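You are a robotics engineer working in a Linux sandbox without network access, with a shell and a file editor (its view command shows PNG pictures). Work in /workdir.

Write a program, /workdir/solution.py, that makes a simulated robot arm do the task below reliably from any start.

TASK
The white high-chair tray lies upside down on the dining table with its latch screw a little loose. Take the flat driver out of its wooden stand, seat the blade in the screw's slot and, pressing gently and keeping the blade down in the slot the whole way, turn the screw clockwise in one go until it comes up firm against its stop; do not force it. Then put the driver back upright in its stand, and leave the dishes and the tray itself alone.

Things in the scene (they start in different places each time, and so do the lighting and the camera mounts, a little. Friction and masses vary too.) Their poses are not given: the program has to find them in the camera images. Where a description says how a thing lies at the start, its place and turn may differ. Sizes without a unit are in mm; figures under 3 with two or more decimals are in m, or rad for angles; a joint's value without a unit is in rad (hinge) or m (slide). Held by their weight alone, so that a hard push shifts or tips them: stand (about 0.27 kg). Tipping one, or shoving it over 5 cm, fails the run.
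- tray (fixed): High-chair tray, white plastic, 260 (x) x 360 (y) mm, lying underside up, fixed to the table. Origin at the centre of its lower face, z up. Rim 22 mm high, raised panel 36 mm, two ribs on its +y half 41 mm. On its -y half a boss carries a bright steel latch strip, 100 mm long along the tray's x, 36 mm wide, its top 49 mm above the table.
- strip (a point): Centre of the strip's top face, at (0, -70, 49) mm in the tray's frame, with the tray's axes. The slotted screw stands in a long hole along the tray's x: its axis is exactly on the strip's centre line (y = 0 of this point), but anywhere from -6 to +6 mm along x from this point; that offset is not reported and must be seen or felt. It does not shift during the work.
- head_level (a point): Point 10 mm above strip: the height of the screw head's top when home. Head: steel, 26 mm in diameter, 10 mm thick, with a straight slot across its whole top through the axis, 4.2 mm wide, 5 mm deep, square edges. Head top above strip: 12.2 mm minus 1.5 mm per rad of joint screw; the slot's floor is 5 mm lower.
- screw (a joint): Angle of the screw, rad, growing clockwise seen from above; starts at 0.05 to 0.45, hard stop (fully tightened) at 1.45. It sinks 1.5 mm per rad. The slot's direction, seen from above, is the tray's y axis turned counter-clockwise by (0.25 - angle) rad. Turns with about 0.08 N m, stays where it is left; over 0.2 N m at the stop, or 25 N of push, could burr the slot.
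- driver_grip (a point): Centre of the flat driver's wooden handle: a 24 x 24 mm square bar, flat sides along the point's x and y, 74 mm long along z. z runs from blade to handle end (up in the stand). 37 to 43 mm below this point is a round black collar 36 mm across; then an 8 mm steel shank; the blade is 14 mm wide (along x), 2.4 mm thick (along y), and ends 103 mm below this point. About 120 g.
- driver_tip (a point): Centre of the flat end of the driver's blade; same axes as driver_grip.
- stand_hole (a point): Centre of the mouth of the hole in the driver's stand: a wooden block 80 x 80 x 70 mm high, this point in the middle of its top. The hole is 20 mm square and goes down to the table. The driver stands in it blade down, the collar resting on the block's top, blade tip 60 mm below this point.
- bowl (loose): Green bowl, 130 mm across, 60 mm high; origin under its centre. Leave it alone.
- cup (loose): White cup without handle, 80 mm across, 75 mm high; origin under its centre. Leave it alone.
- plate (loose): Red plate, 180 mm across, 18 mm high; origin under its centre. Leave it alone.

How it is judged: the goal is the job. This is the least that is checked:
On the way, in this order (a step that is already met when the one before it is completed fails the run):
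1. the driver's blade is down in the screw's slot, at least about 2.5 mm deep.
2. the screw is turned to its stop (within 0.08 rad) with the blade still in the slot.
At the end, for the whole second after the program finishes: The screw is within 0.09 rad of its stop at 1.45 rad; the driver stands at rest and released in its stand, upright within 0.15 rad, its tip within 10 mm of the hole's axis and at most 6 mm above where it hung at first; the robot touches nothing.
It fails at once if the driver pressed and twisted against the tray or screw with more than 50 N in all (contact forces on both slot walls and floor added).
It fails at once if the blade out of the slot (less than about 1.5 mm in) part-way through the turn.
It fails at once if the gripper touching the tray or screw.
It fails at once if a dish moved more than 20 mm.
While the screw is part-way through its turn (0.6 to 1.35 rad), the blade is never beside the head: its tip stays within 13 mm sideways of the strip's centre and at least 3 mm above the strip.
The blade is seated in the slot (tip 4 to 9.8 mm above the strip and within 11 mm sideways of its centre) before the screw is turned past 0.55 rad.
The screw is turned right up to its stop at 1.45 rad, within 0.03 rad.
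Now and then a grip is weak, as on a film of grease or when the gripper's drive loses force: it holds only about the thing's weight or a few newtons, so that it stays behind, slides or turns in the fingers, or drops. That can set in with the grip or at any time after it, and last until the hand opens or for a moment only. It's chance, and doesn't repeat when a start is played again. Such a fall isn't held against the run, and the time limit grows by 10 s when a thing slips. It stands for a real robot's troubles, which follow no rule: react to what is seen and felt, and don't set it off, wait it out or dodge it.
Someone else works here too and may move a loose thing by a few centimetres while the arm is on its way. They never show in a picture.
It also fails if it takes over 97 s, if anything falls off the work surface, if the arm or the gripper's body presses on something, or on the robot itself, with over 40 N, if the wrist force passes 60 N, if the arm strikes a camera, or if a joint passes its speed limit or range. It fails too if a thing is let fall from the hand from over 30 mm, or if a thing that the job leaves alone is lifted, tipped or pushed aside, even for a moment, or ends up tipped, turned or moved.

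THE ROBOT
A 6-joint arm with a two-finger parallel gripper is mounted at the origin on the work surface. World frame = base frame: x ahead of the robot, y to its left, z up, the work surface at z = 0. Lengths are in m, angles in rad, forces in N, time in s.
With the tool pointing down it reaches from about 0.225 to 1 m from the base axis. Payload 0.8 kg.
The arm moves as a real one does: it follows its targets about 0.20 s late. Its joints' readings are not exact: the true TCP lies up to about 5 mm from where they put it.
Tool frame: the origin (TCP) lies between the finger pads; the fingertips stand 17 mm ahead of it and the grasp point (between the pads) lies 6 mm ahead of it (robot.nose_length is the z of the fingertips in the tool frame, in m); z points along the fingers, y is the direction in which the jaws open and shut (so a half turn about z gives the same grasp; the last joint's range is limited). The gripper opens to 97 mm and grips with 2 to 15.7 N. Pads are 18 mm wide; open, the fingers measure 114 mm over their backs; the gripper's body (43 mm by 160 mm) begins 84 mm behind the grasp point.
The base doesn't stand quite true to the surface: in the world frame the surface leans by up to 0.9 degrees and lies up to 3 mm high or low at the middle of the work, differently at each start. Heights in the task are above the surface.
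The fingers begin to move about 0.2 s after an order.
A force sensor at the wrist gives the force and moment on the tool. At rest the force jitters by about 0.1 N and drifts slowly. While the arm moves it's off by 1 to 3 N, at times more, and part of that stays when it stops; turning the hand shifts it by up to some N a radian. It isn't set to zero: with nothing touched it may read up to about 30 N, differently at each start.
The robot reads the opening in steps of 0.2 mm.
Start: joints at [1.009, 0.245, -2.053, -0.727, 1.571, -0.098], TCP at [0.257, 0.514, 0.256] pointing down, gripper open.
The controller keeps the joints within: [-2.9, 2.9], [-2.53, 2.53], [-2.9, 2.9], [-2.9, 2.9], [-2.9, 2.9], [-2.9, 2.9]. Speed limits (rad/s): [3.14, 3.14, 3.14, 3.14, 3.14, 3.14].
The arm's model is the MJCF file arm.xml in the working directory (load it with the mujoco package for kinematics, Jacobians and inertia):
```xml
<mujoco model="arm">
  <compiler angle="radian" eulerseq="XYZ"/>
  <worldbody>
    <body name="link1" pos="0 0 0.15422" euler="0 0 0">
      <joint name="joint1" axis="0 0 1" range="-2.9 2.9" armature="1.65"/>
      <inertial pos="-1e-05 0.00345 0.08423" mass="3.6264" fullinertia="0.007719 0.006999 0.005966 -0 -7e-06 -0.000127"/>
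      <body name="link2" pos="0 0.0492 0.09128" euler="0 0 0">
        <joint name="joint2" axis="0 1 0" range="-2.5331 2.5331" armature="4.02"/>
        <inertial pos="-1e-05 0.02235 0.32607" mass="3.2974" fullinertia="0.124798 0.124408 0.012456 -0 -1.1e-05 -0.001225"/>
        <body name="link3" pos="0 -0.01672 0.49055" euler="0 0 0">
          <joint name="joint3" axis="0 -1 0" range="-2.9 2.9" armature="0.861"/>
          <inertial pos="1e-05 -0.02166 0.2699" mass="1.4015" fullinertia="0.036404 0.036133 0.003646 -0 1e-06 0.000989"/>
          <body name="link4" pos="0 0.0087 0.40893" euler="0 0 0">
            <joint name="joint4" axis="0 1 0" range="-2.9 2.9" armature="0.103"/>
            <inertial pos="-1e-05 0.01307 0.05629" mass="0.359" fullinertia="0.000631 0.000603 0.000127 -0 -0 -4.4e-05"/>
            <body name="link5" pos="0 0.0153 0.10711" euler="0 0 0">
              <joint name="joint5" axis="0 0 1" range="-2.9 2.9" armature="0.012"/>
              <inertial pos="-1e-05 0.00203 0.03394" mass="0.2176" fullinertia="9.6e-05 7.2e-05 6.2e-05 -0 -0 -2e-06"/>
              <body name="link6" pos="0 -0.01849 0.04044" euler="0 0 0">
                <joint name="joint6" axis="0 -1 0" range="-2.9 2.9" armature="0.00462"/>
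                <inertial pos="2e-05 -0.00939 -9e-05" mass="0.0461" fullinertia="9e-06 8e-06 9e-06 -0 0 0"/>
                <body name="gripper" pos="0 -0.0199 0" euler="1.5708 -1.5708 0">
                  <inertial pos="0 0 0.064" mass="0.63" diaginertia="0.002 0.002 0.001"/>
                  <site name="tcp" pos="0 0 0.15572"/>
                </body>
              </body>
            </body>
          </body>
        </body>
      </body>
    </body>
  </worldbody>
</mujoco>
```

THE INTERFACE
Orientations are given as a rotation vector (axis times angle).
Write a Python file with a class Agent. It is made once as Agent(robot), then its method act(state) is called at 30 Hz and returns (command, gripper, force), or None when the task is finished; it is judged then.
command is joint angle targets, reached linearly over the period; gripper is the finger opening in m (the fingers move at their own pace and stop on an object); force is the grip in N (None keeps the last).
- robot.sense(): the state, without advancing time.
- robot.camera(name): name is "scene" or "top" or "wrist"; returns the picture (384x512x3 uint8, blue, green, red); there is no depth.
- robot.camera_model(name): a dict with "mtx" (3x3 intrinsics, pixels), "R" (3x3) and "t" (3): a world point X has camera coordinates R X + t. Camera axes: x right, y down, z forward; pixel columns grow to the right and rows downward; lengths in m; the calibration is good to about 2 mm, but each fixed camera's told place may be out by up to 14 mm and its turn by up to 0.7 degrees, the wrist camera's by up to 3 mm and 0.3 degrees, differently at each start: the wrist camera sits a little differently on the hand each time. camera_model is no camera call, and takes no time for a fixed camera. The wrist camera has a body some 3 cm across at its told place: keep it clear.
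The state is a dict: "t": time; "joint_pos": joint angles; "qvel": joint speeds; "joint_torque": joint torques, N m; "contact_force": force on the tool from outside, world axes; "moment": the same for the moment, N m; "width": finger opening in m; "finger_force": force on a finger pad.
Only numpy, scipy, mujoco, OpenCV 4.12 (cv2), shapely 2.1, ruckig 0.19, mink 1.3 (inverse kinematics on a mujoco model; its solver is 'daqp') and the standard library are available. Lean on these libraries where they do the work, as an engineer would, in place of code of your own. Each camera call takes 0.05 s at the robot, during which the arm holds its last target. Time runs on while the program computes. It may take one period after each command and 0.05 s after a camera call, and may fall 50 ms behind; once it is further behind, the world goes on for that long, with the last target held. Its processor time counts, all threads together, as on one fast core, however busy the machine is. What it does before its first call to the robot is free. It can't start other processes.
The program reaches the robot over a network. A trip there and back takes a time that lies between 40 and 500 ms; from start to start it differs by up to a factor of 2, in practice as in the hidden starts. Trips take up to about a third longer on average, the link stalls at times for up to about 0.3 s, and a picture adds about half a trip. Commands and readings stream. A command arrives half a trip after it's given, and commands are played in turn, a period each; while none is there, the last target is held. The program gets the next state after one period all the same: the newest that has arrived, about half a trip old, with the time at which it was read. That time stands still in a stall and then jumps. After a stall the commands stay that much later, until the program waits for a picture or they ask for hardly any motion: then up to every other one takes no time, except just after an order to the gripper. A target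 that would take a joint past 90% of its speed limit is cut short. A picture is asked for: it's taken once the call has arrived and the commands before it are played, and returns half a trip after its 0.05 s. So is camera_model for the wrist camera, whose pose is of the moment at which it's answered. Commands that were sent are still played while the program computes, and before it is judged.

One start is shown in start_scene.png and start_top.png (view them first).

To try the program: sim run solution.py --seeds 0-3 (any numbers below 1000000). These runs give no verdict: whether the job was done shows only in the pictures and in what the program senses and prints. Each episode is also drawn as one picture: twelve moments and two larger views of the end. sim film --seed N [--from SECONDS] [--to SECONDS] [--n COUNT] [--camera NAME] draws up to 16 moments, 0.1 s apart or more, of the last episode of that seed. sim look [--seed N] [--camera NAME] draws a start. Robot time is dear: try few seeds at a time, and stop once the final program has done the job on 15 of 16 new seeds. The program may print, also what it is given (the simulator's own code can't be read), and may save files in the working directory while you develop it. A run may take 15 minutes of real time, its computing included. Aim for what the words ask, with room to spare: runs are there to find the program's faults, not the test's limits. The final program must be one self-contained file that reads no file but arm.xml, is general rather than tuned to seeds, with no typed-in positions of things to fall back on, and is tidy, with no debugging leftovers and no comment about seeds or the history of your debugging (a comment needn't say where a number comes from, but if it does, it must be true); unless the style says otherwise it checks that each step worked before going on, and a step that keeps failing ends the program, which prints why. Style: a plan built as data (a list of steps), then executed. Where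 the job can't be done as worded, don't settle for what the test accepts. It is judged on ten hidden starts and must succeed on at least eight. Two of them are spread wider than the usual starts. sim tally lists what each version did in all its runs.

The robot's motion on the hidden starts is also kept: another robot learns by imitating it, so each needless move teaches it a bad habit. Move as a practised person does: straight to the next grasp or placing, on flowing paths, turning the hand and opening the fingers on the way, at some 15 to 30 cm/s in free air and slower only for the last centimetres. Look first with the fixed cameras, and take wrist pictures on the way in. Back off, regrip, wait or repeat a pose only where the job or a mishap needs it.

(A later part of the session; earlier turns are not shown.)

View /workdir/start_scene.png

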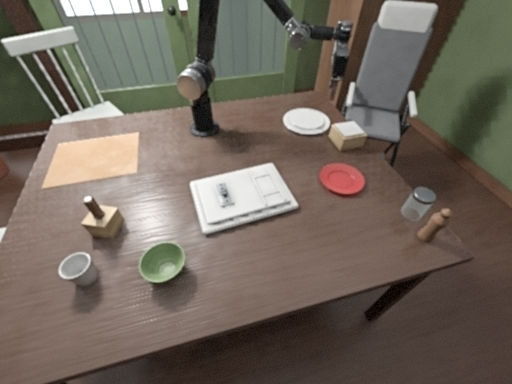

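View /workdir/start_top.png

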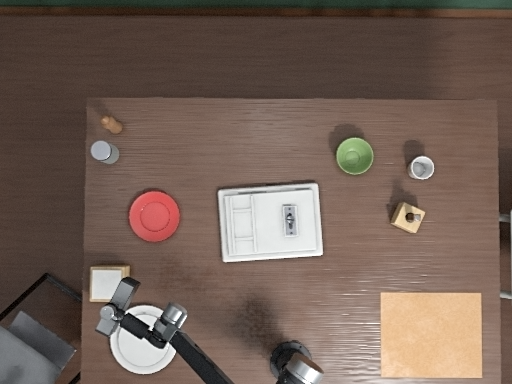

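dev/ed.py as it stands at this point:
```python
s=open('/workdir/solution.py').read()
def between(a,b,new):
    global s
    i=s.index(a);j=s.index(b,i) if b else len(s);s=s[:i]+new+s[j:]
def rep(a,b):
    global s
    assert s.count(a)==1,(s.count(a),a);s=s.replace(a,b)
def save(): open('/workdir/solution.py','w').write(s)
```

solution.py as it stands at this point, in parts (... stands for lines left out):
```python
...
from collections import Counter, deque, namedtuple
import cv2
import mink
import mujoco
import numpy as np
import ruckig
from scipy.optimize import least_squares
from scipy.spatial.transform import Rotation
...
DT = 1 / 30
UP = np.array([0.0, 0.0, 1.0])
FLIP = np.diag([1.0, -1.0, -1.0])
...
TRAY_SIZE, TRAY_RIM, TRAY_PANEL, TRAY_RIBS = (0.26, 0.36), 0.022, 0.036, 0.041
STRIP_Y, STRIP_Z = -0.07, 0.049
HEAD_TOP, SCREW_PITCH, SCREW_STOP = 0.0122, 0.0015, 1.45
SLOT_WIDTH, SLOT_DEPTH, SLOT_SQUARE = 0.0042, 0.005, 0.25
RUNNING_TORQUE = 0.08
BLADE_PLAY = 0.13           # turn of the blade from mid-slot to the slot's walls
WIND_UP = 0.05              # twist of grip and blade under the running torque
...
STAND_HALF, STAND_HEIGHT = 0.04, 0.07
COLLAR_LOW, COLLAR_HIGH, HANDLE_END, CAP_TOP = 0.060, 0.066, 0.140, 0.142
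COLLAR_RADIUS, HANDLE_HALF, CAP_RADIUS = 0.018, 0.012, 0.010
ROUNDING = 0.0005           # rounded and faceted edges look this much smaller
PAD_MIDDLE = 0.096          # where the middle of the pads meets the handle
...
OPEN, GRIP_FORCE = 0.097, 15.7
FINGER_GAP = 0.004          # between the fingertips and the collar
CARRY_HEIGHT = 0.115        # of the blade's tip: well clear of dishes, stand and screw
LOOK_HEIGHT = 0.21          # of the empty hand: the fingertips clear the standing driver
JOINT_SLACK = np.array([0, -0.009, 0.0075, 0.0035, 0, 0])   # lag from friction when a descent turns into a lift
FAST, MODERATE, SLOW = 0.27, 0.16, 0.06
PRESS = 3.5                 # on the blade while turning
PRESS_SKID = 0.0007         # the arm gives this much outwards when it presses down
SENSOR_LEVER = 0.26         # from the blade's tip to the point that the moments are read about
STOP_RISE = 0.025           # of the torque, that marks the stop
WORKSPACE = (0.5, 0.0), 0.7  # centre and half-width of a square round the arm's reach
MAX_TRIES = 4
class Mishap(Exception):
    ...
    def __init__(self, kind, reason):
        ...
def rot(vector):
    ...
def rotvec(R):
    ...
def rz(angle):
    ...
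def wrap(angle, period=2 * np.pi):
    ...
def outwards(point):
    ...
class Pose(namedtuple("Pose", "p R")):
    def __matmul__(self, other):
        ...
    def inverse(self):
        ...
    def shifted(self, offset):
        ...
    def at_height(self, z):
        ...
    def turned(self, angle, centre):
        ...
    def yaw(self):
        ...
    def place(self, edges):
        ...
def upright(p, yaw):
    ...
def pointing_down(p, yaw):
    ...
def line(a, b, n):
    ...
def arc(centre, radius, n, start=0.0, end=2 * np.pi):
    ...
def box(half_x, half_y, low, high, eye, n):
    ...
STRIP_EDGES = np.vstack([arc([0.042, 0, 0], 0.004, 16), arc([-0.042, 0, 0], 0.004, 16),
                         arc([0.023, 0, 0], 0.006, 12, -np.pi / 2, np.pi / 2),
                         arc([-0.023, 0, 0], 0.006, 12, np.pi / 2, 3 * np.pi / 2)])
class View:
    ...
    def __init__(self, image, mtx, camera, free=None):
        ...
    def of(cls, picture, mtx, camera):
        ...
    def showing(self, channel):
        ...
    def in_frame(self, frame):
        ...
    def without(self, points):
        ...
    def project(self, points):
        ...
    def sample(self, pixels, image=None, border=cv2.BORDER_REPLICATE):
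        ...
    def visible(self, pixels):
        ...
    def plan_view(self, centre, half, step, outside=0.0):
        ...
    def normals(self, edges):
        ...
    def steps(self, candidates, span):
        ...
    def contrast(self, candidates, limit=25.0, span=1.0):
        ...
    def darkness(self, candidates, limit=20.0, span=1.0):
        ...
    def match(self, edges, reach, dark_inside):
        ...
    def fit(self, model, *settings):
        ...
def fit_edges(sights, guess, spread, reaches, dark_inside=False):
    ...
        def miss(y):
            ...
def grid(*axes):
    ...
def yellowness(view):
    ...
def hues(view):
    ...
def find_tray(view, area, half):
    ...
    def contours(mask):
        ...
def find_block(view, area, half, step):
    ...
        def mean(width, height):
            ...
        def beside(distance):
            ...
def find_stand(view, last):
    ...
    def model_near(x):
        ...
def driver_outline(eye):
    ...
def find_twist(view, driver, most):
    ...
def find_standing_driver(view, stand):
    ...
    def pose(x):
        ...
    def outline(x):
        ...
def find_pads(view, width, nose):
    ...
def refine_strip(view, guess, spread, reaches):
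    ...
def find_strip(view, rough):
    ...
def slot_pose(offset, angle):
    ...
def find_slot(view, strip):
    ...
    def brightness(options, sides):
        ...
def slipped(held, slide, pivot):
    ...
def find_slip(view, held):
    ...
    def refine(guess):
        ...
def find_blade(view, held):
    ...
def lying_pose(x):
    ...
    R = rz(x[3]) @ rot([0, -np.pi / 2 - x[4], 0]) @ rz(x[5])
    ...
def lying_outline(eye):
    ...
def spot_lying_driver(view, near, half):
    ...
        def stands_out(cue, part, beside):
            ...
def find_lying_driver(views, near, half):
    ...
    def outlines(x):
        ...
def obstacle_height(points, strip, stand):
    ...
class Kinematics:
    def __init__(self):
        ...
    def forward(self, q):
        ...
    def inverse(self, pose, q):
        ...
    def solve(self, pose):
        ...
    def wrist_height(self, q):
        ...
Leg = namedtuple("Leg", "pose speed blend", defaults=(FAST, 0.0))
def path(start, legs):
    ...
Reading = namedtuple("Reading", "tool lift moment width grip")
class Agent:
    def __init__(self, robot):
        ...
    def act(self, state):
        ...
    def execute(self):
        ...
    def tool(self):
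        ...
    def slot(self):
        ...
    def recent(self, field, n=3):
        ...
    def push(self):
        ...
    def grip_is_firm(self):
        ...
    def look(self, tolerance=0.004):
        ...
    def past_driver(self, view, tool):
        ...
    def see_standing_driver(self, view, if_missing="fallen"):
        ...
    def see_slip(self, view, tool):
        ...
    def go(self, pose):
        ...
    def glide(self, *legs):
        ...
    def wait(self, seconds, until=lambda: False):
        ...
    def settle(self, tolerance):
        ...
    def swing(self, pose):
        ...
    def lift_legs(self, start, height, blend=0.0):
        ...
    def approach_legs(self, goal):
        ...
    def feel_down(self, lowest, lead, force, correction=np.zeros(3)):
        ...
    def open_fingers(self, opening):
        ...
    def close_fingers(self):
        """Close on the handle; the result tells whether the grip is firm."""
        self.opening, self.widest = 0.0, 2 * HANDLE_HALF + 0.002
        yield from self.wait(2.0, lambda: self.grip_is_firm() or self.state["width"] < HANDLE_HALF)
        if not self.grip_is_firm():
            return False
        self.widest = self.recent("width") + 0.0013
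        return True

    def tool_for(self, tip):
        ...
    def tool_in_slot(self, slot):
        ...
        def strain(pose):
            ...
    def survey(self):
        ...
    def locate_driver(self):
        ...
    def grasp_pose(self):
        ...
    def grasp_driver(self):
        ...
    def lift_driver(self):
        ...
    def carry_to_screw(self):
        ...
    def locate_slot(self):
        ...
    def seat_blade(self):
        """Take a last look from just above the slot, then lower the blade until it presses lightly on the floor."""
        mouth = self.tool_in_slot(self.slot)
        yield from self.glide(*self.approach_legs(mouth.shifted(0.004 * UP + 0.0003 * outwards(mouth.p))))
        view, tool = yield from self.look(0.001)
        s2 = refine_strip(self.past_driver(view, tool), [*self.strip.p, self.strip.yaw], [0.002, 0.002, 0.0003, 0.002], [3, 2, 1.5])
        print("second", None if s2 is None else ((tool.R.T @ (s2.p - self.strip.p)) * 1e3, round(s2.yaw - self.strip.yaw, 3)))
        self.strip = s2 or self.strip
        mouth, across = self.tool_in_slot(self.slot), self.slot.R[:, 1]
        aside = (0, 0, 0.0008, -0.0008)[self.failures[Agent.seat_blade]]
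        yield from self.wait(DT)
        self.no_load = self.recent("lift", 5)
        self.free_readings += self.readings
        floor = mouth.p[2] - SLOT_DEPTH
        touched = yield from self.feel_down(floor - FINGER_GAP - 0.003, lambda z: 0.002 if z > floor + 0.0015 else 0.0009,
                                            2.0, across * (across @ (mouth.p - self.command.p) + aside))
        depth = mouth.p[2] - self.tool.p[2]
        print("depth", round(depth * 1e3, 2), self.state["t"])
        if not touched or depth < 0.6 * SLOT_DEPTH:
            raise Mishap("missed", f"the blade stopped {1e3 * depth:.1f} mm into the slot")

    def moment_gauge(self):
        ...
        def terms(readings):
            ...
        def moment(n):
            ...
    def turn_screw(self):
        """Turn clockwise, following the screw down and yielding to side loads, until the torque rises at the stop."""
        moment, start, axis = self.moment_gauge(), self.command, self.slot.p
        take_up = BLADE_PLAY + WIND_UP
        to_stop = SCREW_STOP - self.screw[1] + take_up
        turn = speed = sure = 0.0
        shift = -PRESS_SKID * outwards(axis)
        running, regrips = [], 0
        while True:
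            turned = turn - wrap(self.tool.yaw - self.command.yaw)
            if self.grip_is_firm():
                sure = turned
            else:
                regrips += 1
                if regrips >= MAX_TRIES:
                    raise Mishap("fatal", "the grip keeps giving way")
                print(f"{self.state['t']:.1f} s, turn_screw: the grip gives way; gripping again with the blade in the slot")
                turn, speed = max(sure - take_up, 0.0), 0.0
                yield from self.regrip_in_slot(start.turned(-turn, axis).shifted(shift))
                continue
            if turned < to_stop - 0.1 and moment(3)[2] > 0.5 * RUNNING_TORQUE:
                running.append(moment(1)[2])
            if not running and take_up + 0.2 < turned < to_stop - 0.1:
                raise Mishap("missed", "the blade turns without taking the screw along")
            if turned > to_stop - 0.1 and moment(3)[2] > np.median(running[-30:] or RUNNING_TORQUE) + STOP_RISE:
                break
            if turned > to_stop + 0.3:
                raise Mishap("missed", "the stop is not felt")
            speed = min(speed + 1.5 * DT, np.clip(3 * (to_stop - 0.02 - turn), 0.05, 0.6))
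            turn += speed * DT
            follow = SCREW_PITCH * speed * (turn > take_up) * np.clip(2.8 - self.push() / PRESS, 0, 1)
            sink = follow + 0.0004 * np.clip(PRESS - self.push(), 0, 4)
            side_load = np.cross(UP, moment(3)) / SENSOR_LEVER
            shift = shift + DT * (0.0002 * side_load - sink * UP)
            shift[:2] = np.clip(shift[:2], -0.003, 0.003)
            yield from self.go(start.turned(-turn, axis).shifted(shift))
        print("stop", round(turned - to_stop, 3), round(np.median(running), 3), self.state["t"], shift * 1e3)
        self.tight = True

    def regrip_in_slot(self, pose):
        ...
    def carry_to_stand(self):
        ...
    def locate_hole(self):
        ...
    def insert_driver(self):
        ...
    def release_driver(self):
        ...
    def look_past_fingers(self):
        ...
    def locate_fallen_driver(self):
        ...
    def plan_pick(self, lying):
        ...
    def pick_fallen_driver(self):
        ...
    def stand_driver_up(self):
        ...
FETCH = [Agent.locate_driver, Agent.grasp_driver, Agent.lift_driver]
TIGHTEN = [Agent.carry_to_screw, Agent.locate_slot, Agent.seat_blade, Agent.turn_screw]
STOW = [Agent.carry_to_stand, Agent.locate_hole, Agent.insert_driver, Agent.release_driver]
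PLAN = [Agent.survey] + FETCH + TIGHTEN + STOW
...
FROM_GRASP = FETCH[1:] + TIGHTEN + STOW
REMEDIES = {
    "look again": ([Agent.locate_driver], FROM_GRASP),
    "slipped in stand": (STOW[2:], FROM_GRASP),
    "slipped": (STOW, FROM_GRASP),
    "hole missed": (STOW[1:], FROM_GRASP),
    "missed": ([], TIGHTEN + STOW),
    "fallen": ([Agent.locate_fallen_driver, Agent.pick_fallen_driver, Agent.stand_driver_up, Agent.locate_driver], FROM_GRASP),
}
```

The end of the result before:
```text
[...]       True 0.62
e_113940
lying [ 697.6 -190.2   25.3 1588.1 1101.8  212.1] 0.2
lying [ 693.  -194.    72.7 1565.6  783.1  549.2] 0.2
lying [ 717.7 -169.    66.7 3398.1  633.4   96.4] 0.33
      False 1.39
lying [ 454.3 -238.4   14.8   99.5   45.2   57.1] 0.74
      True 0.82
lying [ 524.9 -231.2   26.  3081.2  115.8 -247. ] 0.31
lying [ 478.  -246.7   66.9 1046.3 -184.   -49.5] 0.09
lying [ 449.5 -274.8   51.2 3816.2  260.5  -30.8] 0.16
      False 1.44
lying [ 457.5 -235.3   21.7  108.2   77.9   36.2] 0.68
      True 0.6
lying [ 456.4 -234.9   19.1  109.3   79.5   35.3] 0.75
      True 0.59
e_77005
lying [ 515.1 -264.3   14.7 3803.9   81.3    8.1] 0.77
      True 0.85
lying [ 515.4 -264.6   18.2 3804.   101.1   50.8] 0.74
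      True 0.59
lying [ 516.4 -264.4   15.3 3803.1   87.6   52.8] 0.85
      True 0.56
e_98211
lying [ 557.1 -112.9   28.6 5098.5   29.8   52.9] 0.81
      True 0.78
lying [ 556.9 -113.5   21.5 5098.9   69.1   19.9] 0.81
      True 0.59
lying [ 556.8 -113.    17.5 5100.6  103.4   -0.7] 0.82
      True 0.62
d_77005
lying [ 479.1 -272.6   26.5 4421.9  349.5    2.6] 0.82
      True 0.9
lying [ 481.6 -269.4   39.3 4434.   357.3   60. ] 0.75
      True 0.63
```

```bash
cd /workdir; cat > dev/edit12.py <<'E'
from ed import *
import ed,re
ed.s=re.sub(r'^ *print\("(standq|padq|stripq|slip|   other|blade|lying|stand|pads|strip|second|depth|stop|hole|peck)".*\n','',ed.s,flags=re.M)
rep('''        s2 = refine_strip(self.past_driver(view, tool), [*self.strip.p, self.strip.yaw], [0.002, 0.002, 0.0003, 0.002], [3, 2, 1.5])
        self.strip = s2 or self.strip
''','''        self.strip = refine_strip(self.past_driver(view, tool), [*self.strip.p, self.strip.yaw],
                                  [0.002, 0.002, 0.0003, 0.002], [3, 2, 1.5]) or self.strip
''')
rep('''        yield from self.wait(2.0, lambda: self.grip_is_firm() or self.state["width"] < HANDLE_HALF)
        if not self.grip_is_firm():
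''','''        yield from self.wait(2.0, lambda: self.state["width"] < self.widest)
        if not (yield from self.wait(0.4, self.grip_is_firm)):
''')
rep('''        self.tight = True
''','''        self.tight = True
        print(f"{self.state['t']:.1f} s, turn_screw: the stop is felt, {turned - to_stop:+.2f} rad from where it was expected")
''')
save()
E
(cd dev; python edit12.py); grep -n print solution.py; awk 'length>120{print FNR": "length}' solution.py; cat solution.py
```

```text
693:                print(f"{self.state['t']:.1f} s, {step.__name__}: {mishap}")
695:                    print(f"Giving up: {step.__name__} cannot be done.")
702:        print("The screw is tight and the driver is back in its stand.")
994:                print(f"{self.state['t']:.1f} s, turn_screw: the grip gives way; gripping again with the blade in the slot")
1015:        print(f"{self.state['t']:.1f} s, turn_screw: the stop is felt, {turned - to_stop:+.2f} rad from where it was expected")
496: 122
514: 122
518: 123
571: 123
584: 127
806: 124
811: 121
877: 123
913: 124
960: 122
967: 122
994: 124
1015: 127
1114: 126
1184: 127
"""Tighten the tray's latch screw with the flat driver and put the driver back.

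The job is PLAN (at the end of the file), a list of steps. A step is a generator that
yields once per control period. A step whose check fails raises Mishap, and the rest
of the plan is replaced by the steps that REMEDIES lists for that kind of mishap.
Units are m, rad, N and s.
"""
from collections import Counter, deque, namedtuple

import cv2
import mink
import mujoco
import numpy as np
import ruckig
from scipy.optimize import least_squares
from scipy.spatial.transform import Rotation

cv2.setNumThreads(1)

DT = 1 / 30
UP = np.array([0.0, 0.0, 1.0])
FLIP = np.diag([1.0, -1.0, -1.0])

# Tray and screw.
TRAY_SIZE, TRAY_RIM, TRAY_PANEL, TRAY_RIBS = (0.26, 0.36), 0.022, 0.036, 0.041
STRIP_Y, STRIP_Z = -0.07, 0.049
HEAD_TOP, SCREW_PITCH, SCREW_STOP = 0.0122, 0.0015, 1.45
SLOT_WIDTH, SLOT_DEPTH, SLOT_SQUARE = 0.0042, 0.005, 0.25
RUNNING_TORQUE = 0.08
BLADE_PLAY = 0.13           # turn of the blade from mid-slot to the slot's walls
WIND_UP = 0.05              # twist of grip and blade under the running torque
# Stand, and heights on the driver above its tip.
STAND_HALF, STAND_HEIGHT = 0.04, 0.07
COLLAR_LOW, COLLAR_HIGH, HANDLE_END, CAP_TOP = 0.060, 0.066, 0.140, 0.142
COLLAR_RADIUS, HANDLE_HALF, CAP_RADIUS = 0.018, 0.012, 0.010
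ROUNDING = 0.0005           # rounded and faceted edges look this much smaller
PAD_MIDDLE = 0.096          # where the middle of the pads meets the handle
# Handling.
OPEN, GRIP_FORCE = 0.097, 15.7
FINGER_GAP = 0.004          # between the fingertips and the collar
CARRY_HEIGHT = 0.115        # of the blade's tip: well clear of dishes, stand and screw
LOOK_HEIGHT = 0.21          # of the empty hand: the fingertips clear the standing driver
JOINT_SLACK = np.array([0, -0.009, 0.0075, 0.0035, 0, 0])   # lag from friction when a descent turns into a lift
FAST, MODERATE, SLOW = 0.27, 0.16, 0.06
PRESS = 3.5                 # on the blade while turning
PRESS_SKID = 0.0007         # the arm gives this much outwards when it presses down
SENSOR_LEVER = 0.26         # from the blade's tip to the point that the moments are read about
STOP_RISE = 0.025           # of the torque, that marks the stop
WORKSPACE = (0.5, 0.0), 0.7  # centre and half-width of a square round the arm's reach
MAX_TRIES = 4


class Mishap(Exception):
    """A check failed; `kind` selects the remedy."""

    def __init__(self, kind, reason):
        super().__init__(reason)
        self.kind = kind


# ---------------------------------------------------------------- geometry

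def rot(vector):
    return Rotation.from_rotvec(vector).as_matrix()


def rotvec(R):
    return Rotation.from_matrix(R).as_rotvec()


def rz(angle):
    c, s = np.cos(angle), np.sin(angle)
    return np.array([[c, -s, 0.0], [s, c, 0.0], [0.0, 0.0, 1.0]])


def wrap(angle, period=2 * np.pi):
    return (angle + period / 2) % period - period / 2


def outwards(point):
    """The level direction from the arm's base to `point`."""
    return point * (1, 1, 0) / np.linalg.norm(point[:2])


class Pose(namedtuple("Pose", "p R")):
    def __matmul__(self, other):
        return Pose(self.p + self.R @ other.p, self.R @ other.R)

    def inverse(self):
        return Pose(-self.R.T @ self.p, self.R.T)

    def shifted(self, offset):
        return Pose(self.p + offset, self.R)

    def at_height(self, z):
        return self.shifted((z - self.p[2]) * UP)

    def turned(self, angle, centre):
        """Turned about the vertical through `centre`."""
        return Pose(centre + rz(angle) @ (self.p - centre), rz(angle) @ self.R)

    @property
    def yaw(self):
        return np.arctan2(self.R[1, 0], self.R[0, 0])

    def place(self, edges):
        return np.hstack([edges[:, :3] @ self.R.T + self.p, edges[:, 3:] @ self.R.T])


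def upright(p, yaw):
    return Pose(np.array(p, float), rz(yaw))


def pointing_down(p, yaw):
    return Pose(np.array(p, float), rz(yaw) @ FLIP)


# Edge models are rows of (point, tangent). Outlines run counter-clockwise seen from above.

def line(a, b, n):
    a, b = np.array(a, float), np.array(b, float)
    share = (np.arange(n)[:, None] + 0.5) / n
    return np.hstack([a + share * (b - a), np.tile((b - a) / np.linalg.norm(b - a), (n, 1))])


def arc(centre, radius, n, start=0.0, end=2 * np.pi):
    a = start + (np.arange(n) + 0.5) / n * (end - start)
    c, s, zero = np.cos(a), np.sin(a), np.zeros(n)
    return np.hstack([centre + radius * np.column_stack([c, s, zero]), np.column_stack([-s, c, zero])])


def box(half_x, half_y, low, high, eye, n):
    """The edges of a box that can be seen from `eye`."""
    bounds = np.array([[-half_x, -half_y, low], [half_x, half_y, high]])
    facing = [eye < bounds[0], eye > bounds[1]]
    edges = []
    for i, j, k in ((0, 1, 2), (1, 2, 0), (2, 0, 1)):
        for a, b in ((0, 0), (0, 1), (1, 0), (1, 1)):
            if facing[a][i] or facing[b][j]:
                ends = np.zeros((2, 3))
                ends[:, i], ends[:, j], ends[:, k] = bounds[a, i], bounds[b, j], bounds[:, k]
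                edges.append(line(*ends, n + 2)[1:-1])
    return np.vstack(edges)


STRIP_EDGES = np.vstack([arc([0.042, 0, 0], 0.004, 16), arc([-0.042, 0, 0], 0.004, 16),
                         arc([0.023, 0, 0], 0.006, 12, -np.pi / 2, np.pi / 2),
                         arc([-0.023, 0, 0], 0.006, 12, np.pi / 2, 3 * np.pi / 2)])


# ---------------------------------------------------------------- pictures

class View:
    """A picture and the pose of the camera that took it."""

    def __init__(self, image, mtx, camera, free=None):
        self.image, self.mtx, self.camera = image, mtx, camera
        self.free = np.ones(image.shape[:2], np.float32) if free is None else free

    @classmethod
    def of(cls, picture, mtx, camera):
        return cls(cv2.GaussianBlur(picture.astype(np.float32), (0, 0), 0.7), mtx, camera)

    def showing(self, channel):
        return View(cv2.merge([channel.astype(np.float32)] * 3), self.mtx, self.camera, self.free)

    def in_frame(self, frame):
        return View(self.image, self.mtx, frame.inverse() @ self.camera, self.free)

    def without(self, points):
        """The same view with the convex hull of `points` masked out."""
        hull = cv2.convexHull(self.project(points).round().astype(np.int32))
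        return View(self.image, self.mtx, self.camera, cv2.fillConvexPoly(self.free.copy(), hull, 0))

    def project(self, points):
        u = (points - self.camera.p) @ (self.camera.R @ self.mtx.T)
        return u[..., :2] / u[..., 2:]

    def sample(self, pixels, image=None, border=cv2.BORDER_REPLICATE):
        image = self.image if image is None else image
        return cv2.remap(image, pixels.astype(np.float32), None, cv2.INTER_LINEAR, borderMode=border)

    def visible(self, pixels):
        return self.sample(pixels, self.free, cv2.BORDER_CONSTANT) > 0.99

    def plan_view(self, centre, half, step, outside=0.0):
        """The level plane through the pose `centre` as seen from above, and a map from its pixels to points."""
        axes = centre.R[:, :2] * step
        corner = centre.p - half * (centre.R[:, 0] + centre.R[:, 1])
        H = self.mtx @ self.camera.R.T @ np.column_stack([axes, corner - self.camera.p])
        n = round(2 * half / step) + 1
        image = np.where(self.free[..., None] > 0, self.image, np.float32(outside))
        flat = cv2.warpPerspective(image, H, (n, n), flags=cv2.INTER_LINEAR | cv2.WARP_INVERSE_MAP,
                                   borderValue=(outside,) * 3)
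        return flat, lambda pixel: corner + axes @ np.asarray(pixel, float)

    def normals(self, edges):
        pixels = self.project(edges[..., :3])
        along = self.project(edges[..., :3] + 1e-4 * edges[..., 3:]) - pixels
        along /= np.linalg.norm(along, axis=-1, keepdims=True)
        return pixels, np.stack([-along[..., 1], along[..., 0]], axis=-1)

    def steps(self, candidates, span):
        """The change of colour outwards across each edge point of each of several placed models."""
        pixels, normal = self.normals(np.asarray(candidates))
        return self.sample(pixels + span * normal) - self.sample(pixels - span * normal)

    def contrast(self, candidates, limit=25.0, span=1.0):
        """For each model, the mean clipped contrast across its edges."""
        return np.minimum(np.linalg.norm(self.steps(candidates, span), axis=-1), limit).mean(axis=-1)

    def darkness(self, candidates, limit=20.0, span=1.0):
        """For each model, how much darker it is just inside its outline than just outside."""
        return np.clip(self.steps(candidates, span).mean(axis=-1), -limit, limit).mean(axis=-1)

    def match(self, edges, reach, dark_inside):
        """For each edge point: the best edge pixel within `reach` of it, the normal, a weight, and visibility."""
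        pixels, normal = self.normals(edges)
        offsets = np.arange(-reach - 1, reach + 1.01, 0.5)
        profile = self.sample(pixels[:, None] + offsets[:, None] * normal[:, None])
        step = profile[:, 2:] - profile[:, :-2]
        slope = np.maximum(step.mean(axis=2), 0) if dark_inside else np.sqrt((step ** 2).mean(axis=2))
        before, here, after, offsets = slope[:, :-2], slope[:, 1:-1], slope[:, 2:], offsets[2:-2]
        peak = (here >= before) & (here > after)
        best = np.argmax(peak * here * np.exp(-0.5 * (offsets / reach) ** 2), axis=1)
        at = np.arange(len(best)), best
        visible = self.visible(pixels[None])[0]
        found = peak[at] & (here[at] > 3) & visible
        bend = np.minimum(before[at] - 2 * here[at] + after[at], -1e-6)
        offset = offsets[best] + found * 0.25 * (before[at] - after[at]) / bend
        return pixels + offset[:, None] * normal, normal, found * np.minimum(here[at] / 12, 1), visible

    def fit(self, model, *settings):
        return fit_edges([(self, model)], *settings)


def fit_edges(sights, guess, spread, reaches, dark_inside=False):
    """Move a model's parameters until its edges lie on the pictures'; `sights` are pairs of view and model.

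    `spread` is the width of the prior, `reaches` the search distance in pixels for each round.
    Returns the parameters and the share of visible edge points that are matched within a pixel.
    """
    guess, spread = np.array(guess, float), np.array(spread, float)
    x = np.zeros(len(guess))
    for reach in reaches:
        matches = [view.match(model(guess + x * spread), reach, dark_inside) for view, model in sights]
        target, normal, weight, visible = map(np.concatenate, zip(*matches))

        def miss(y):
            pixels = np.vstack([view.project(model(guess + y * spread)[:, :3]) for view, model in sights])
            return ((pixels - target) * normal).sum(axis=1)

        x = least_squares(lambda y: np.r_[weight * miss(y), 0.3 * y], x, loss="cauchy",
                          f_scale=max(0.5, reach / 4), max_nfev=6).x
    return guess + x * spread, ((weight > 0) & (abs(miss(x)) < 1)).sum() / max(visible.sum(), 1)


def grid(*axes):
    return np.stack(np.meshgrid(*axes), axis=-1).reshape(-1, len(axes))


def yellowness(view):
    """High on the stand's pale wood, low on the table and on white, red or green things."""
    blue, green, red = cv2.split(view.image)
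    return view.showing(np.clip(np.minimum(green, 3 * red - 2 * green) - blue, 0, 50))


def hues(view):
    """The view in colour ratios with only a little brightness, which subdues shadows and highlights."""
    blue, green, red = cv2.split(view.image)
    image = cv2.merge([250 * (red - blue) / (red + blue + 30), 300 * (green - blue) / (green + blue + 30),
                       40 * np.log(green + 20)])
    return View(image, view.mtx, view.camera, view.free)


def find_tray(view, area, half):
    """The strip's pose, from the tray's white outline in the top view."""
    step, peel = 0.003, 0.045       # peeling the outlines parts the tray from a cup beside it
    flat, to_world = view.plan_view(upright([*area, TRAY_RIM], 0), half, step)
    _, saturation, value = cv2.split(cv2.cvtColor(flat.astype(np.uint8), cv2.COLOR_BGR2HSV))

    def contours(mask):
        return cv2.findContours(mask.astype(np.uint8), cv2.RETR_EXTERNAL, cv2.CHAIN_APPROX_SIMPLE)[0]

    outlines = []
    for least in (110, 140, 170, 200):
        white = ((saturation < 60) & (value > least)).astype(np.uint8)
        white = cv2.morphologyEx(white, cv2.MORPH_CLOSE, np.ones((3, 3)))
        cv2.drawContours(white, contours(white), -1, 1, cv2.FILLED)
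        for core in contours(cv2.distanceTransform(white, cv2.DIST_L2, 5) > peel / step):
            centre, size, degrees = cv2.minAreaRect(core)
            misfit = abs(np.sort(size) * step + 2 * peel - TRAY_SIZE).sum()
            outlines.append((misfit, centre, np.radians(degrees + 90 * (size[0] > size[1]))))
    misfit, centre, yaw = min(outlines, default=(np.inf, None, None))
    if misfit > 0.05:
        return None
    tray = to_world(centre)
    ends = [upright([*tray[:2], STRIP_Z], a) @ upright([0, STRIP_Y, 0], 0) for a in (yaw, yaw + np.pi)]
    patch = grid(np.linspace(-0.04, 0.04, 9), [-0.008, 0, 0.008], [0])
    return min(ends, key=lambda end: view.sample(view.project(patch @ end.R.T + end.p)[None]).mean())


def find_block(view, area, half, step):
    """The best match to the stand's top: a pale square, free on at least three sides, with something in its middle."""
    yellow = yellowness(view).image[..., :1]
    table = np.clip(np.median(yellow) + 2, 13, 22).astype(np.float32)
    wood = View(np.clip((yellow - table) / 13, 0, 1), view.mtx, view.camera, view.free)
    border, matches = round(0.07 / step), []
    for yaw in np.radians(np.arange(-45, 45, 7.5)):
        flat, to_world = wood.plan_view(upright([*area, STAND_HEIGHT], yaw), half + border * step, step, outside=0.35)

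        def mean(width, height):
            return cv2.blur(flat, tuple(2 * round(side / step / 2) + 1 for side in (width, height)))

        def beside(distance):
            bands, n = (mean(0.06, 0.008), mean(0.008, 0.06)), round(distance / step)
            return np.array([np.roll(bands[axis], shift, axis) for axis in (0, 1) for shift in (-n, n)])

        rim = beside(0.032)
        score = (0.6 * rim.mean(axis=0) + 0.4 * rim.min(axis=0) - 0.5 * beside(0.048).mean(axis=0)
                 - 0.4 * np.sort(beside(0.068), axis=0)[2] - 0.25 * mean(0.024, 0.024))
< truncated lines 342-946 >
...locate_slot(self):
        """Find the blade and the slot in one picture."""
        view, tool = yield from self.look()
        if self.see_slip(view, tool):
            raise Mishap("slipped", "the driver has slipped in the fingers")
        strip = find_strip(self.past_driver(view, tool), self.strip)
        if strip is None:
            raise Mishap("missed", "the strip is not seen")
        self.strip = strip
        blade = find_blade(view.in_frame(tool), self.held)
        screw = find_slot(view, strip)
        if blade is None or screw is None:
            raise Mishap("missed", "the blade or the slot is not seen")
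        self.screw, (shift, self.blade_turn) = screw, blade
        if self.recent("width") > 2 * HANDLE_HALF:      # the handle is wedged askew between the pads
            self.blade_turn += find_twist(view.in_frame(tool), self.held, 0.18)
        # The pads centre the driver, so a shift along their y is an error in the camera's mount.
        self.held = self.held.shifted(shift * (1, 0, 0))
        self.mount = self.mount.shifted(-shift * (0, 1, 0))
        self.strip = strip.shifted(-shift[1] * tool.R[:, 1])

    def seat_blade(self):
        """Take a last look from just above the slot, then lower the blade until it presses lightly on the floor."""
        mouth = self.tool_in_slot(self.slot)
        yield from self.glide(*self.approach_legs(mouth.shifted(0.004 * UP + 0.0003 * outwards(mouth.p))))
        view, tool = yield from self.look(0.001)
        self.strip = refine_strip(self.past_driver(view, tool), [*self.strip.p, self.strip.yaw],
                                  [0.002, 0.002, 0.0003, 0.002], [3, 2, 1.5]) or self.strip
        mouth, across = self.tool_in_slot(self.slot), self.slot.R[:, 1]
        aside = (0, 0, 0.0008, -0.0008)[self.failures[Agent.seat_blade]]
        yield from self.wait(DT)
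        self.no_load = self.recent("lift", 5)
        self.free_readings += self.readings
        floor = mouth.p[2] - SLOT_DEPTH
        touched = yield from self.feel_down(floor - FINGER_GAP - 0.003, lambda z: 0.002 if z > floor + 0.0015 else 0.0009,
                                            2.0, across * (across @ (mouth.p - self.command.p) + aside))
        depth = mouth.p[2] - self.tool.p[2]
        if not touched or depth < 0.6 * SLOT_DEPTH:
            raise Mishap("missed", f"the blade stopped {1e3 * depth:.1f} mm into the slot")

    def moment_gauge(self):
        """A function for the mean moment on the tool over the last n readings, less the sensor's yaw-dependent offset."""
        def terms(readings):
            return np.array([(1.0, np.cos(r.tool.yaw), np.sin(r.tool.yaw)) for r in readings])

        def moment(n):
            readings = list(self.readings)[-n:]
            return np.mean([r.moment for r in readings] - terms(readings) @ offset, axis=0)

        offset = np.linalg.lstsq(terms(self.free_readings), [r.moment for r in self.free_readings], rcond=1e-3)[0]
        return moment

    def turn_screw(self):
        """Turn clockwise, following the screw down and yielding to side loads, until the torque rises at the stop."""
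        moment, start, axis = self.moment_gauge(), self.command, self.slot.p
        take_up = BLADE_PLAY + WIND_UP
        to_stop = SCREW_STOP - self.screw[1] + take_up
        turn = speed = sure = 0.0
        shift = -PRESS_SKID * outwards(axis)
        running, regrips = [], 0
        while True:
            turned = turn - wrap(self.tool.yaw - self.command.yaw)
            if self.grip_is_firm():
                sure = turned
            else:
                regrips += 1
                if regrips >= MAX_TRIES:
                    raise Mishap("fatal", "the grip keeps giving way")
                print(f"{self.state['t']:.1f} s, turn_screw: the grip gives way; gripping again with the blade in the slot")
                turn, speed = max(sure - take_up, 0.0), 0.0
                yield from self.regrip_in_slot(start.turned(-turn, axis).shifted(shift))
                continue
            if turned < to_stop - 0.1 and moment(3)[2] > 0.5 * RUNNING_TORQUE:
                running.append(moment(1)[2])
            if not running and take_up + 0.2 < turned < to_stop - 0.1:
                raise Mishap("missed", "the blade turns without taking the screw along")
            if turned > to_stop - 0.1 and moment(3)[2] > np.median(running[-30:] or RUNNING_TORQUE) + STOP_RISE:
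                break
            if turned > to_stop + 0.3:
                raise Mishap("missed", "the stop is not felt")
            speed = min(speed + 1.5 * DT, np.clip(3 * (to_stop - 0.02 - turn), 0.05, 0.6))
            turn += speed * DT
            follow = SCREW_PITCH * speed * (turn > take_up) * np.clip(2.8 - self.push() / PRESS, 0, 1)
            sink = follow + 0.0004 * np.clip(PRESS - self.push(), 0, 4)
            side_load = np.cross(UP, moment(3)) / SENSOR_LEVER
            shift = shift + DT * (0.0002 * side_load - sink * UP)
            shift[:2] = np.clip(shift[:2], -0.003, 0.003)
            yield from self.go(start.turned(-turn, axis).shifted(shift))
        self.tight = True
        print(f"{self.state['t']:.1f} s, turn_screw: the stop is felt, {turned - to_stop:+.2f} rad from where it was expected")

    def regrip_in_slot(self, pose):
        """Open the fingers just enough to renew the grip; they keep the driver upright in the slot."""
        yield from self.glide(Leg(pose, SLOW))
        yield from self.settle(0.002)
        self.opening = 2 * HANDLE_HALF + 0.009
        yield from self.wait(1.5, lambda: self.state["width"] > self.opening - 0.002 and self.recent("grip") < 0.5)
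        yield from self.close_fingers()

    def carry_to_stand(self):
        """Bring the driver over the stand; if it is in the slot, ease the blade off the walls and lift it out first."""
        hover = self.tool_for(upright([*self.stand.p[:2], CARRY_HEIGHT], self.driver.yaw))
        hover = hover.shifted(-0.012 * hover.R[:, 0])
        legs = []
        if (self.command @ self.held).p[2] < STRIP_Z + 0.025:
            eased = self.command.turned(BLADE_PLAY, self.slot.p)
            legs = [Leg(eased, SLOW, 0.01)] + self.lift_legs(eased, hover.p[2], 0.03)
        yield from self.glide(*legs, Leg(hover))

    def locate_hole(self):
        """Look again for the stand, which may have been moved, and for the driver in the fingers."""
        view, tool = yield from self.look()
        self.see_slip(view, tool)
        stand = find_stand(self.past_driver(view, tool), self.stand)
        if stand is None:
            yield from self.glide(Leg(self.command.shifted(0.03 * (UP - self.command.R[:, 0])), MODERATE))
            raise Mishap("again", "the stand is not seen")
        self.stand = stand

    def insert_driver(self):
        """Feel the blade into the hole and lower the collar onto the stand."""
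        mouth = self.tool_for(upright(self.stand.p, self.driver.yaw))
        self.no_load = self.recent("lift", 5)
        if (self.command @ self.held).p[2] > self.stand.p[2]:
            yield from self.glide(*self.approach_legs(mouth.shifted(0.006 * UP)))
            yield from self.settle(0.002)
            if (yield from self.feel_down(mouth.p[2] - 0.011, lambda z: 0.008, 4.0)):
                yield from self.glide(Leg(mouth.shifted(0.04 * UP), MODERATE))
                raise Mishap("hole missed", "the blade has missed the hole")
        yield from self.glide(Leg(mouth.shifted(-(COLLAR_LOW - 0.001) * UP), 0.1))
        yield from self.settle(0.003)

    def release_driver(self):
        """Let go, rise clear of the handle and check that the driver stands in its stand."""
        self.held, self.lost_at = None, self.stand.p
        yield from self.open_fingers(0.07)
        yield from self.glide(Leg(self.command.at_height(LOOK_HEIGHT), MODERATE))
        view, _ = yield from self.look()
        self.see_standing_driver(view)

    def look_past_fingers(self):
        """A view with the open fingers masked out."""
        view, tool = yield from self.look(0.001)
        for side in (-1, 1):
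            finger = grid([-0.012, 0.012], side * (self.state["width"] / 2 + np.array([-0.002, 0.012])),
                          [-0.07, self.robot.nose_length + 0.002])
            view = view.without(finger @ tool.R.T + tool.p)
        return view

    def locate_fallen_driver(self):
        """Search round the place of the fall, then look again from close above the driver."""
        self.opening = OPEN
        yield from self.glide(Leg(self.command.at_height(max(self.command.p[2], LOOK_HEIGHT))))
        for offset in ((0, 0), (0, 0.14), (-0.14, 0), (0, -0.14), (0.14, 0)):
            place = self.lost_at[:2] + offset
            place *= max(1, 0.3 / np.linalg.norm(place))
            yield from self.swing(pointing_down([*place, 0.28], np.arctan2(place[1], place[0])))
            first = yield from self.look_past_fingers()
            lying = find_lying_driver([first], place, 0.26)
            if lying is not None:
                break
        else:
            raise Mishap("look again", "no fallen driver is seen")
        if self.screw is None and np.linalg.norm(lying[:2] - self.strip.p[:2]) < 0.22:
            yield from self.swing(pointing_down([*self.strip.p[:2], LOOK_HEIGHT], self.strip.yaw))
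            self.strip = find_strip((yield from self.look_past_fingers()), self.strip) or self.strip
        base = np.arctan2(lying[1], lying[0])
        yield from self.swing(pointing_down([*lying[:2], 0.18], base - np.clip(wrap(base - lying[3]), -2.7, 2.7)))
        second = yield from self.look_past_fingers()
        lying = find_lying_driver([first, second], lying, 0.1)
        if lying is None:
            raise Mishap("again", "the fallen driver is not seen from close by")
        self.stand = find_stand(second, self.stand) or find_stand(first, self.stand) or self.stand
        self.lying = lying, second

    def plan_pick(self, lying):
        """A slanted grasp on the lying handle that clears its surroundings, and the driver's pose in that grasp.

        The slant lets the hand stand the driver upright afterwards without coming near the table.
        """
        fingers = grid([-0.009, 0, 0.009], [-0.035, -0.024, -0.013, 0.013, 0.024, 0.035],
                       self.robot.nose_length - np.array([0, 0.02, 0.04]))
        slant = np.clip(0.47 + 0.6 * lying[4], 0.4, 0.85)
        for tilt in (slant, slant - 0.15, slant - 0.3):
            for along, raised, swing in grid([0.108, 0.124, 0.09], [0.005, 0.009], [0, 0.18, -0.18, 0.35, -0.35]):
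                driver = lying_pose([*lying[:5], 0])
                middle = (driver @ upright(along * UP, 0)).p
                driver = driver.turned(swing, middle)
                grasp = Pose(middle + raised * UP, rz(lying[3] + swing) @ rot([0, -tilt, 0]) @ FLIP) @ upright(-0.006 * UP, 0)
                points = fingers @ grasp.R.T + grasp.p
                if (points[:, 2] - obstacle_height(points, self.strip, self.stand)).min() < 0.003:
                    continue
                q = self.kinematics.solve(grasp)
                if q is not None and abs(q[5]) < 2.78 and self.kinematics.wrist_height(q) > 0.09:
                    return grasp, grasp.inverse() @ driver
        raise Mishap("fatal", "the driver lies where the fingers cannot reach it safely")

    def pick_fallen_driver(self):
        """Grasp the lying driver by its handle, after a last look from the side, and raise it."""
        lying, earlier = self.lying
        grasp, _ = self.plan_pick(lying)
        self.opening = 0.052
        yield from self.swing(grasp @ upright(-0.1 * UP, 0))
        view = yield from self.look_past_fingers()
        closer = find_lying_driver([earlier, view], lying, 0.1)
        grasp, held = self.plan_pick(lying if closer is None else closer)
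        yield from self.swing(grasp @ upright(-0.07 * UP, 0))
        yield from self.glide(Leg(grasp @ upright(-0.02 * UP, 0), MODERATE))
        yield from self.settle(0.0015)
        yield from self.glide(Leg(grasp, 0.025))
        yield from self.settle(0.0015)
        if not (yield from self.close_fingers()):
            yield from self.open_fingers(0.052)
            yield from self.glide(Leg(grasp @ upright(-0.07 * UP, 0), MODERATE))
            raise Mishap("fallen", "the grip on the fallen driver is not firm")
        self.held = held
        yield from self.glide(Leg(grasp.shifted(0.02 * UP), SLOW, 0.008), Leg(grasp.at_height(0.23), MODERATE))

    def stand_driver_up(self):
        """With the slanted grasp, turn the driver upright, feel for the hole, lower it in and back away."""
        base = np.arctan2(self.stand.p[1], self.stand.p[0])
        mouth = self.tool_for(upright(self.stand.p, base + wrap(self.stand.yaw + np.pi / 4 - base, np.pi / 2)))
        yield from self.swing(mouth.shifted(0.09 * UP))
        top, margin = mouth.p[2], 0.009
        for x, y in sorted(grid(*[np.arange(-1, 2)] * 2), key=lambda cell: abs(cell).sum()):
            above = mouth.shifted(0.006 * self.stand.R @ (x, y, 0)).at_height(top + margin)
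            clear = self.command.at_height(max(self.command.p[2], above.p[2]))
            yield from self.glide(Leg(clear, SLOW), Leg(above, MODERATE))
            yield from self.settle(0.001)
            self.no_load = self.recent("lift", 5)
            if not (yield from self.feel_down(top - margin - 0.005, lambda z: 0.004, 3.0)):
                break
            top, margin = self.tool.p[2], 0.005
        else:
            raise Mishap("fatal", "the hole is not found")
        seated = self.command.at_height(top - COLLAR_LOW + 0.004)
        camera_short = np.clip(0.105 - (seated @ self.mount).p[2], 0, 0.015)
        yield from self.glide(Leg(seated.shifted(camera_short * UP), SLOW))
        yield from self.settle(0.002)
        self.held, self.driver, self.lost_at = None, None, self.stand.p
        yield from self.open_fingers(0.07)
        away = self.command @ upright(-0.05 * UP, 0)
        yield from self.glide(Leg(away, MODERATE, 0.02), Leg(away.at_height(LOOK_HEIGHT + 0.02), MODERATE))


FETCH = [Agent.locate_driver, Agent.grasp_driver, Agent.lift_driver]
TIGHTEN = [Agent.carry_to_screw, Agent.locate_slot, Agent.seat_blade, Agent.turn_screw]
STOW = [Agent.carry_to_stand, Agent.locate_hole, Agent.insert_driver, Agent.release_driver]
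PLAN = [Agent.survey] + FETCH + TIGHTEN + STOW

# For each kind of mishap: the steps that put it right, and those that follow if the screw is not yet tight.
FROM_GRASP = FETCH[1:] + TIGHTEN + STOW
REMEDIES = {
    "look again": ([Agent.locate_driver], FROM_GRASP),
    "slipped in stand": (STOW[2:], FROM_GRASP),
    "slipped": (STOW, FROM_GRASP),
    "hole missed": (STOW[1:], FROM_GRASP),
    "missed": ([], TIGHTEN + STOW),
    "fallen": ([Agent.locate_fallen_driver, Agent.pick_fallen_driver, Agent.stand_driver_up, Agent.locate_driver], FROM_GRASP),
}
```

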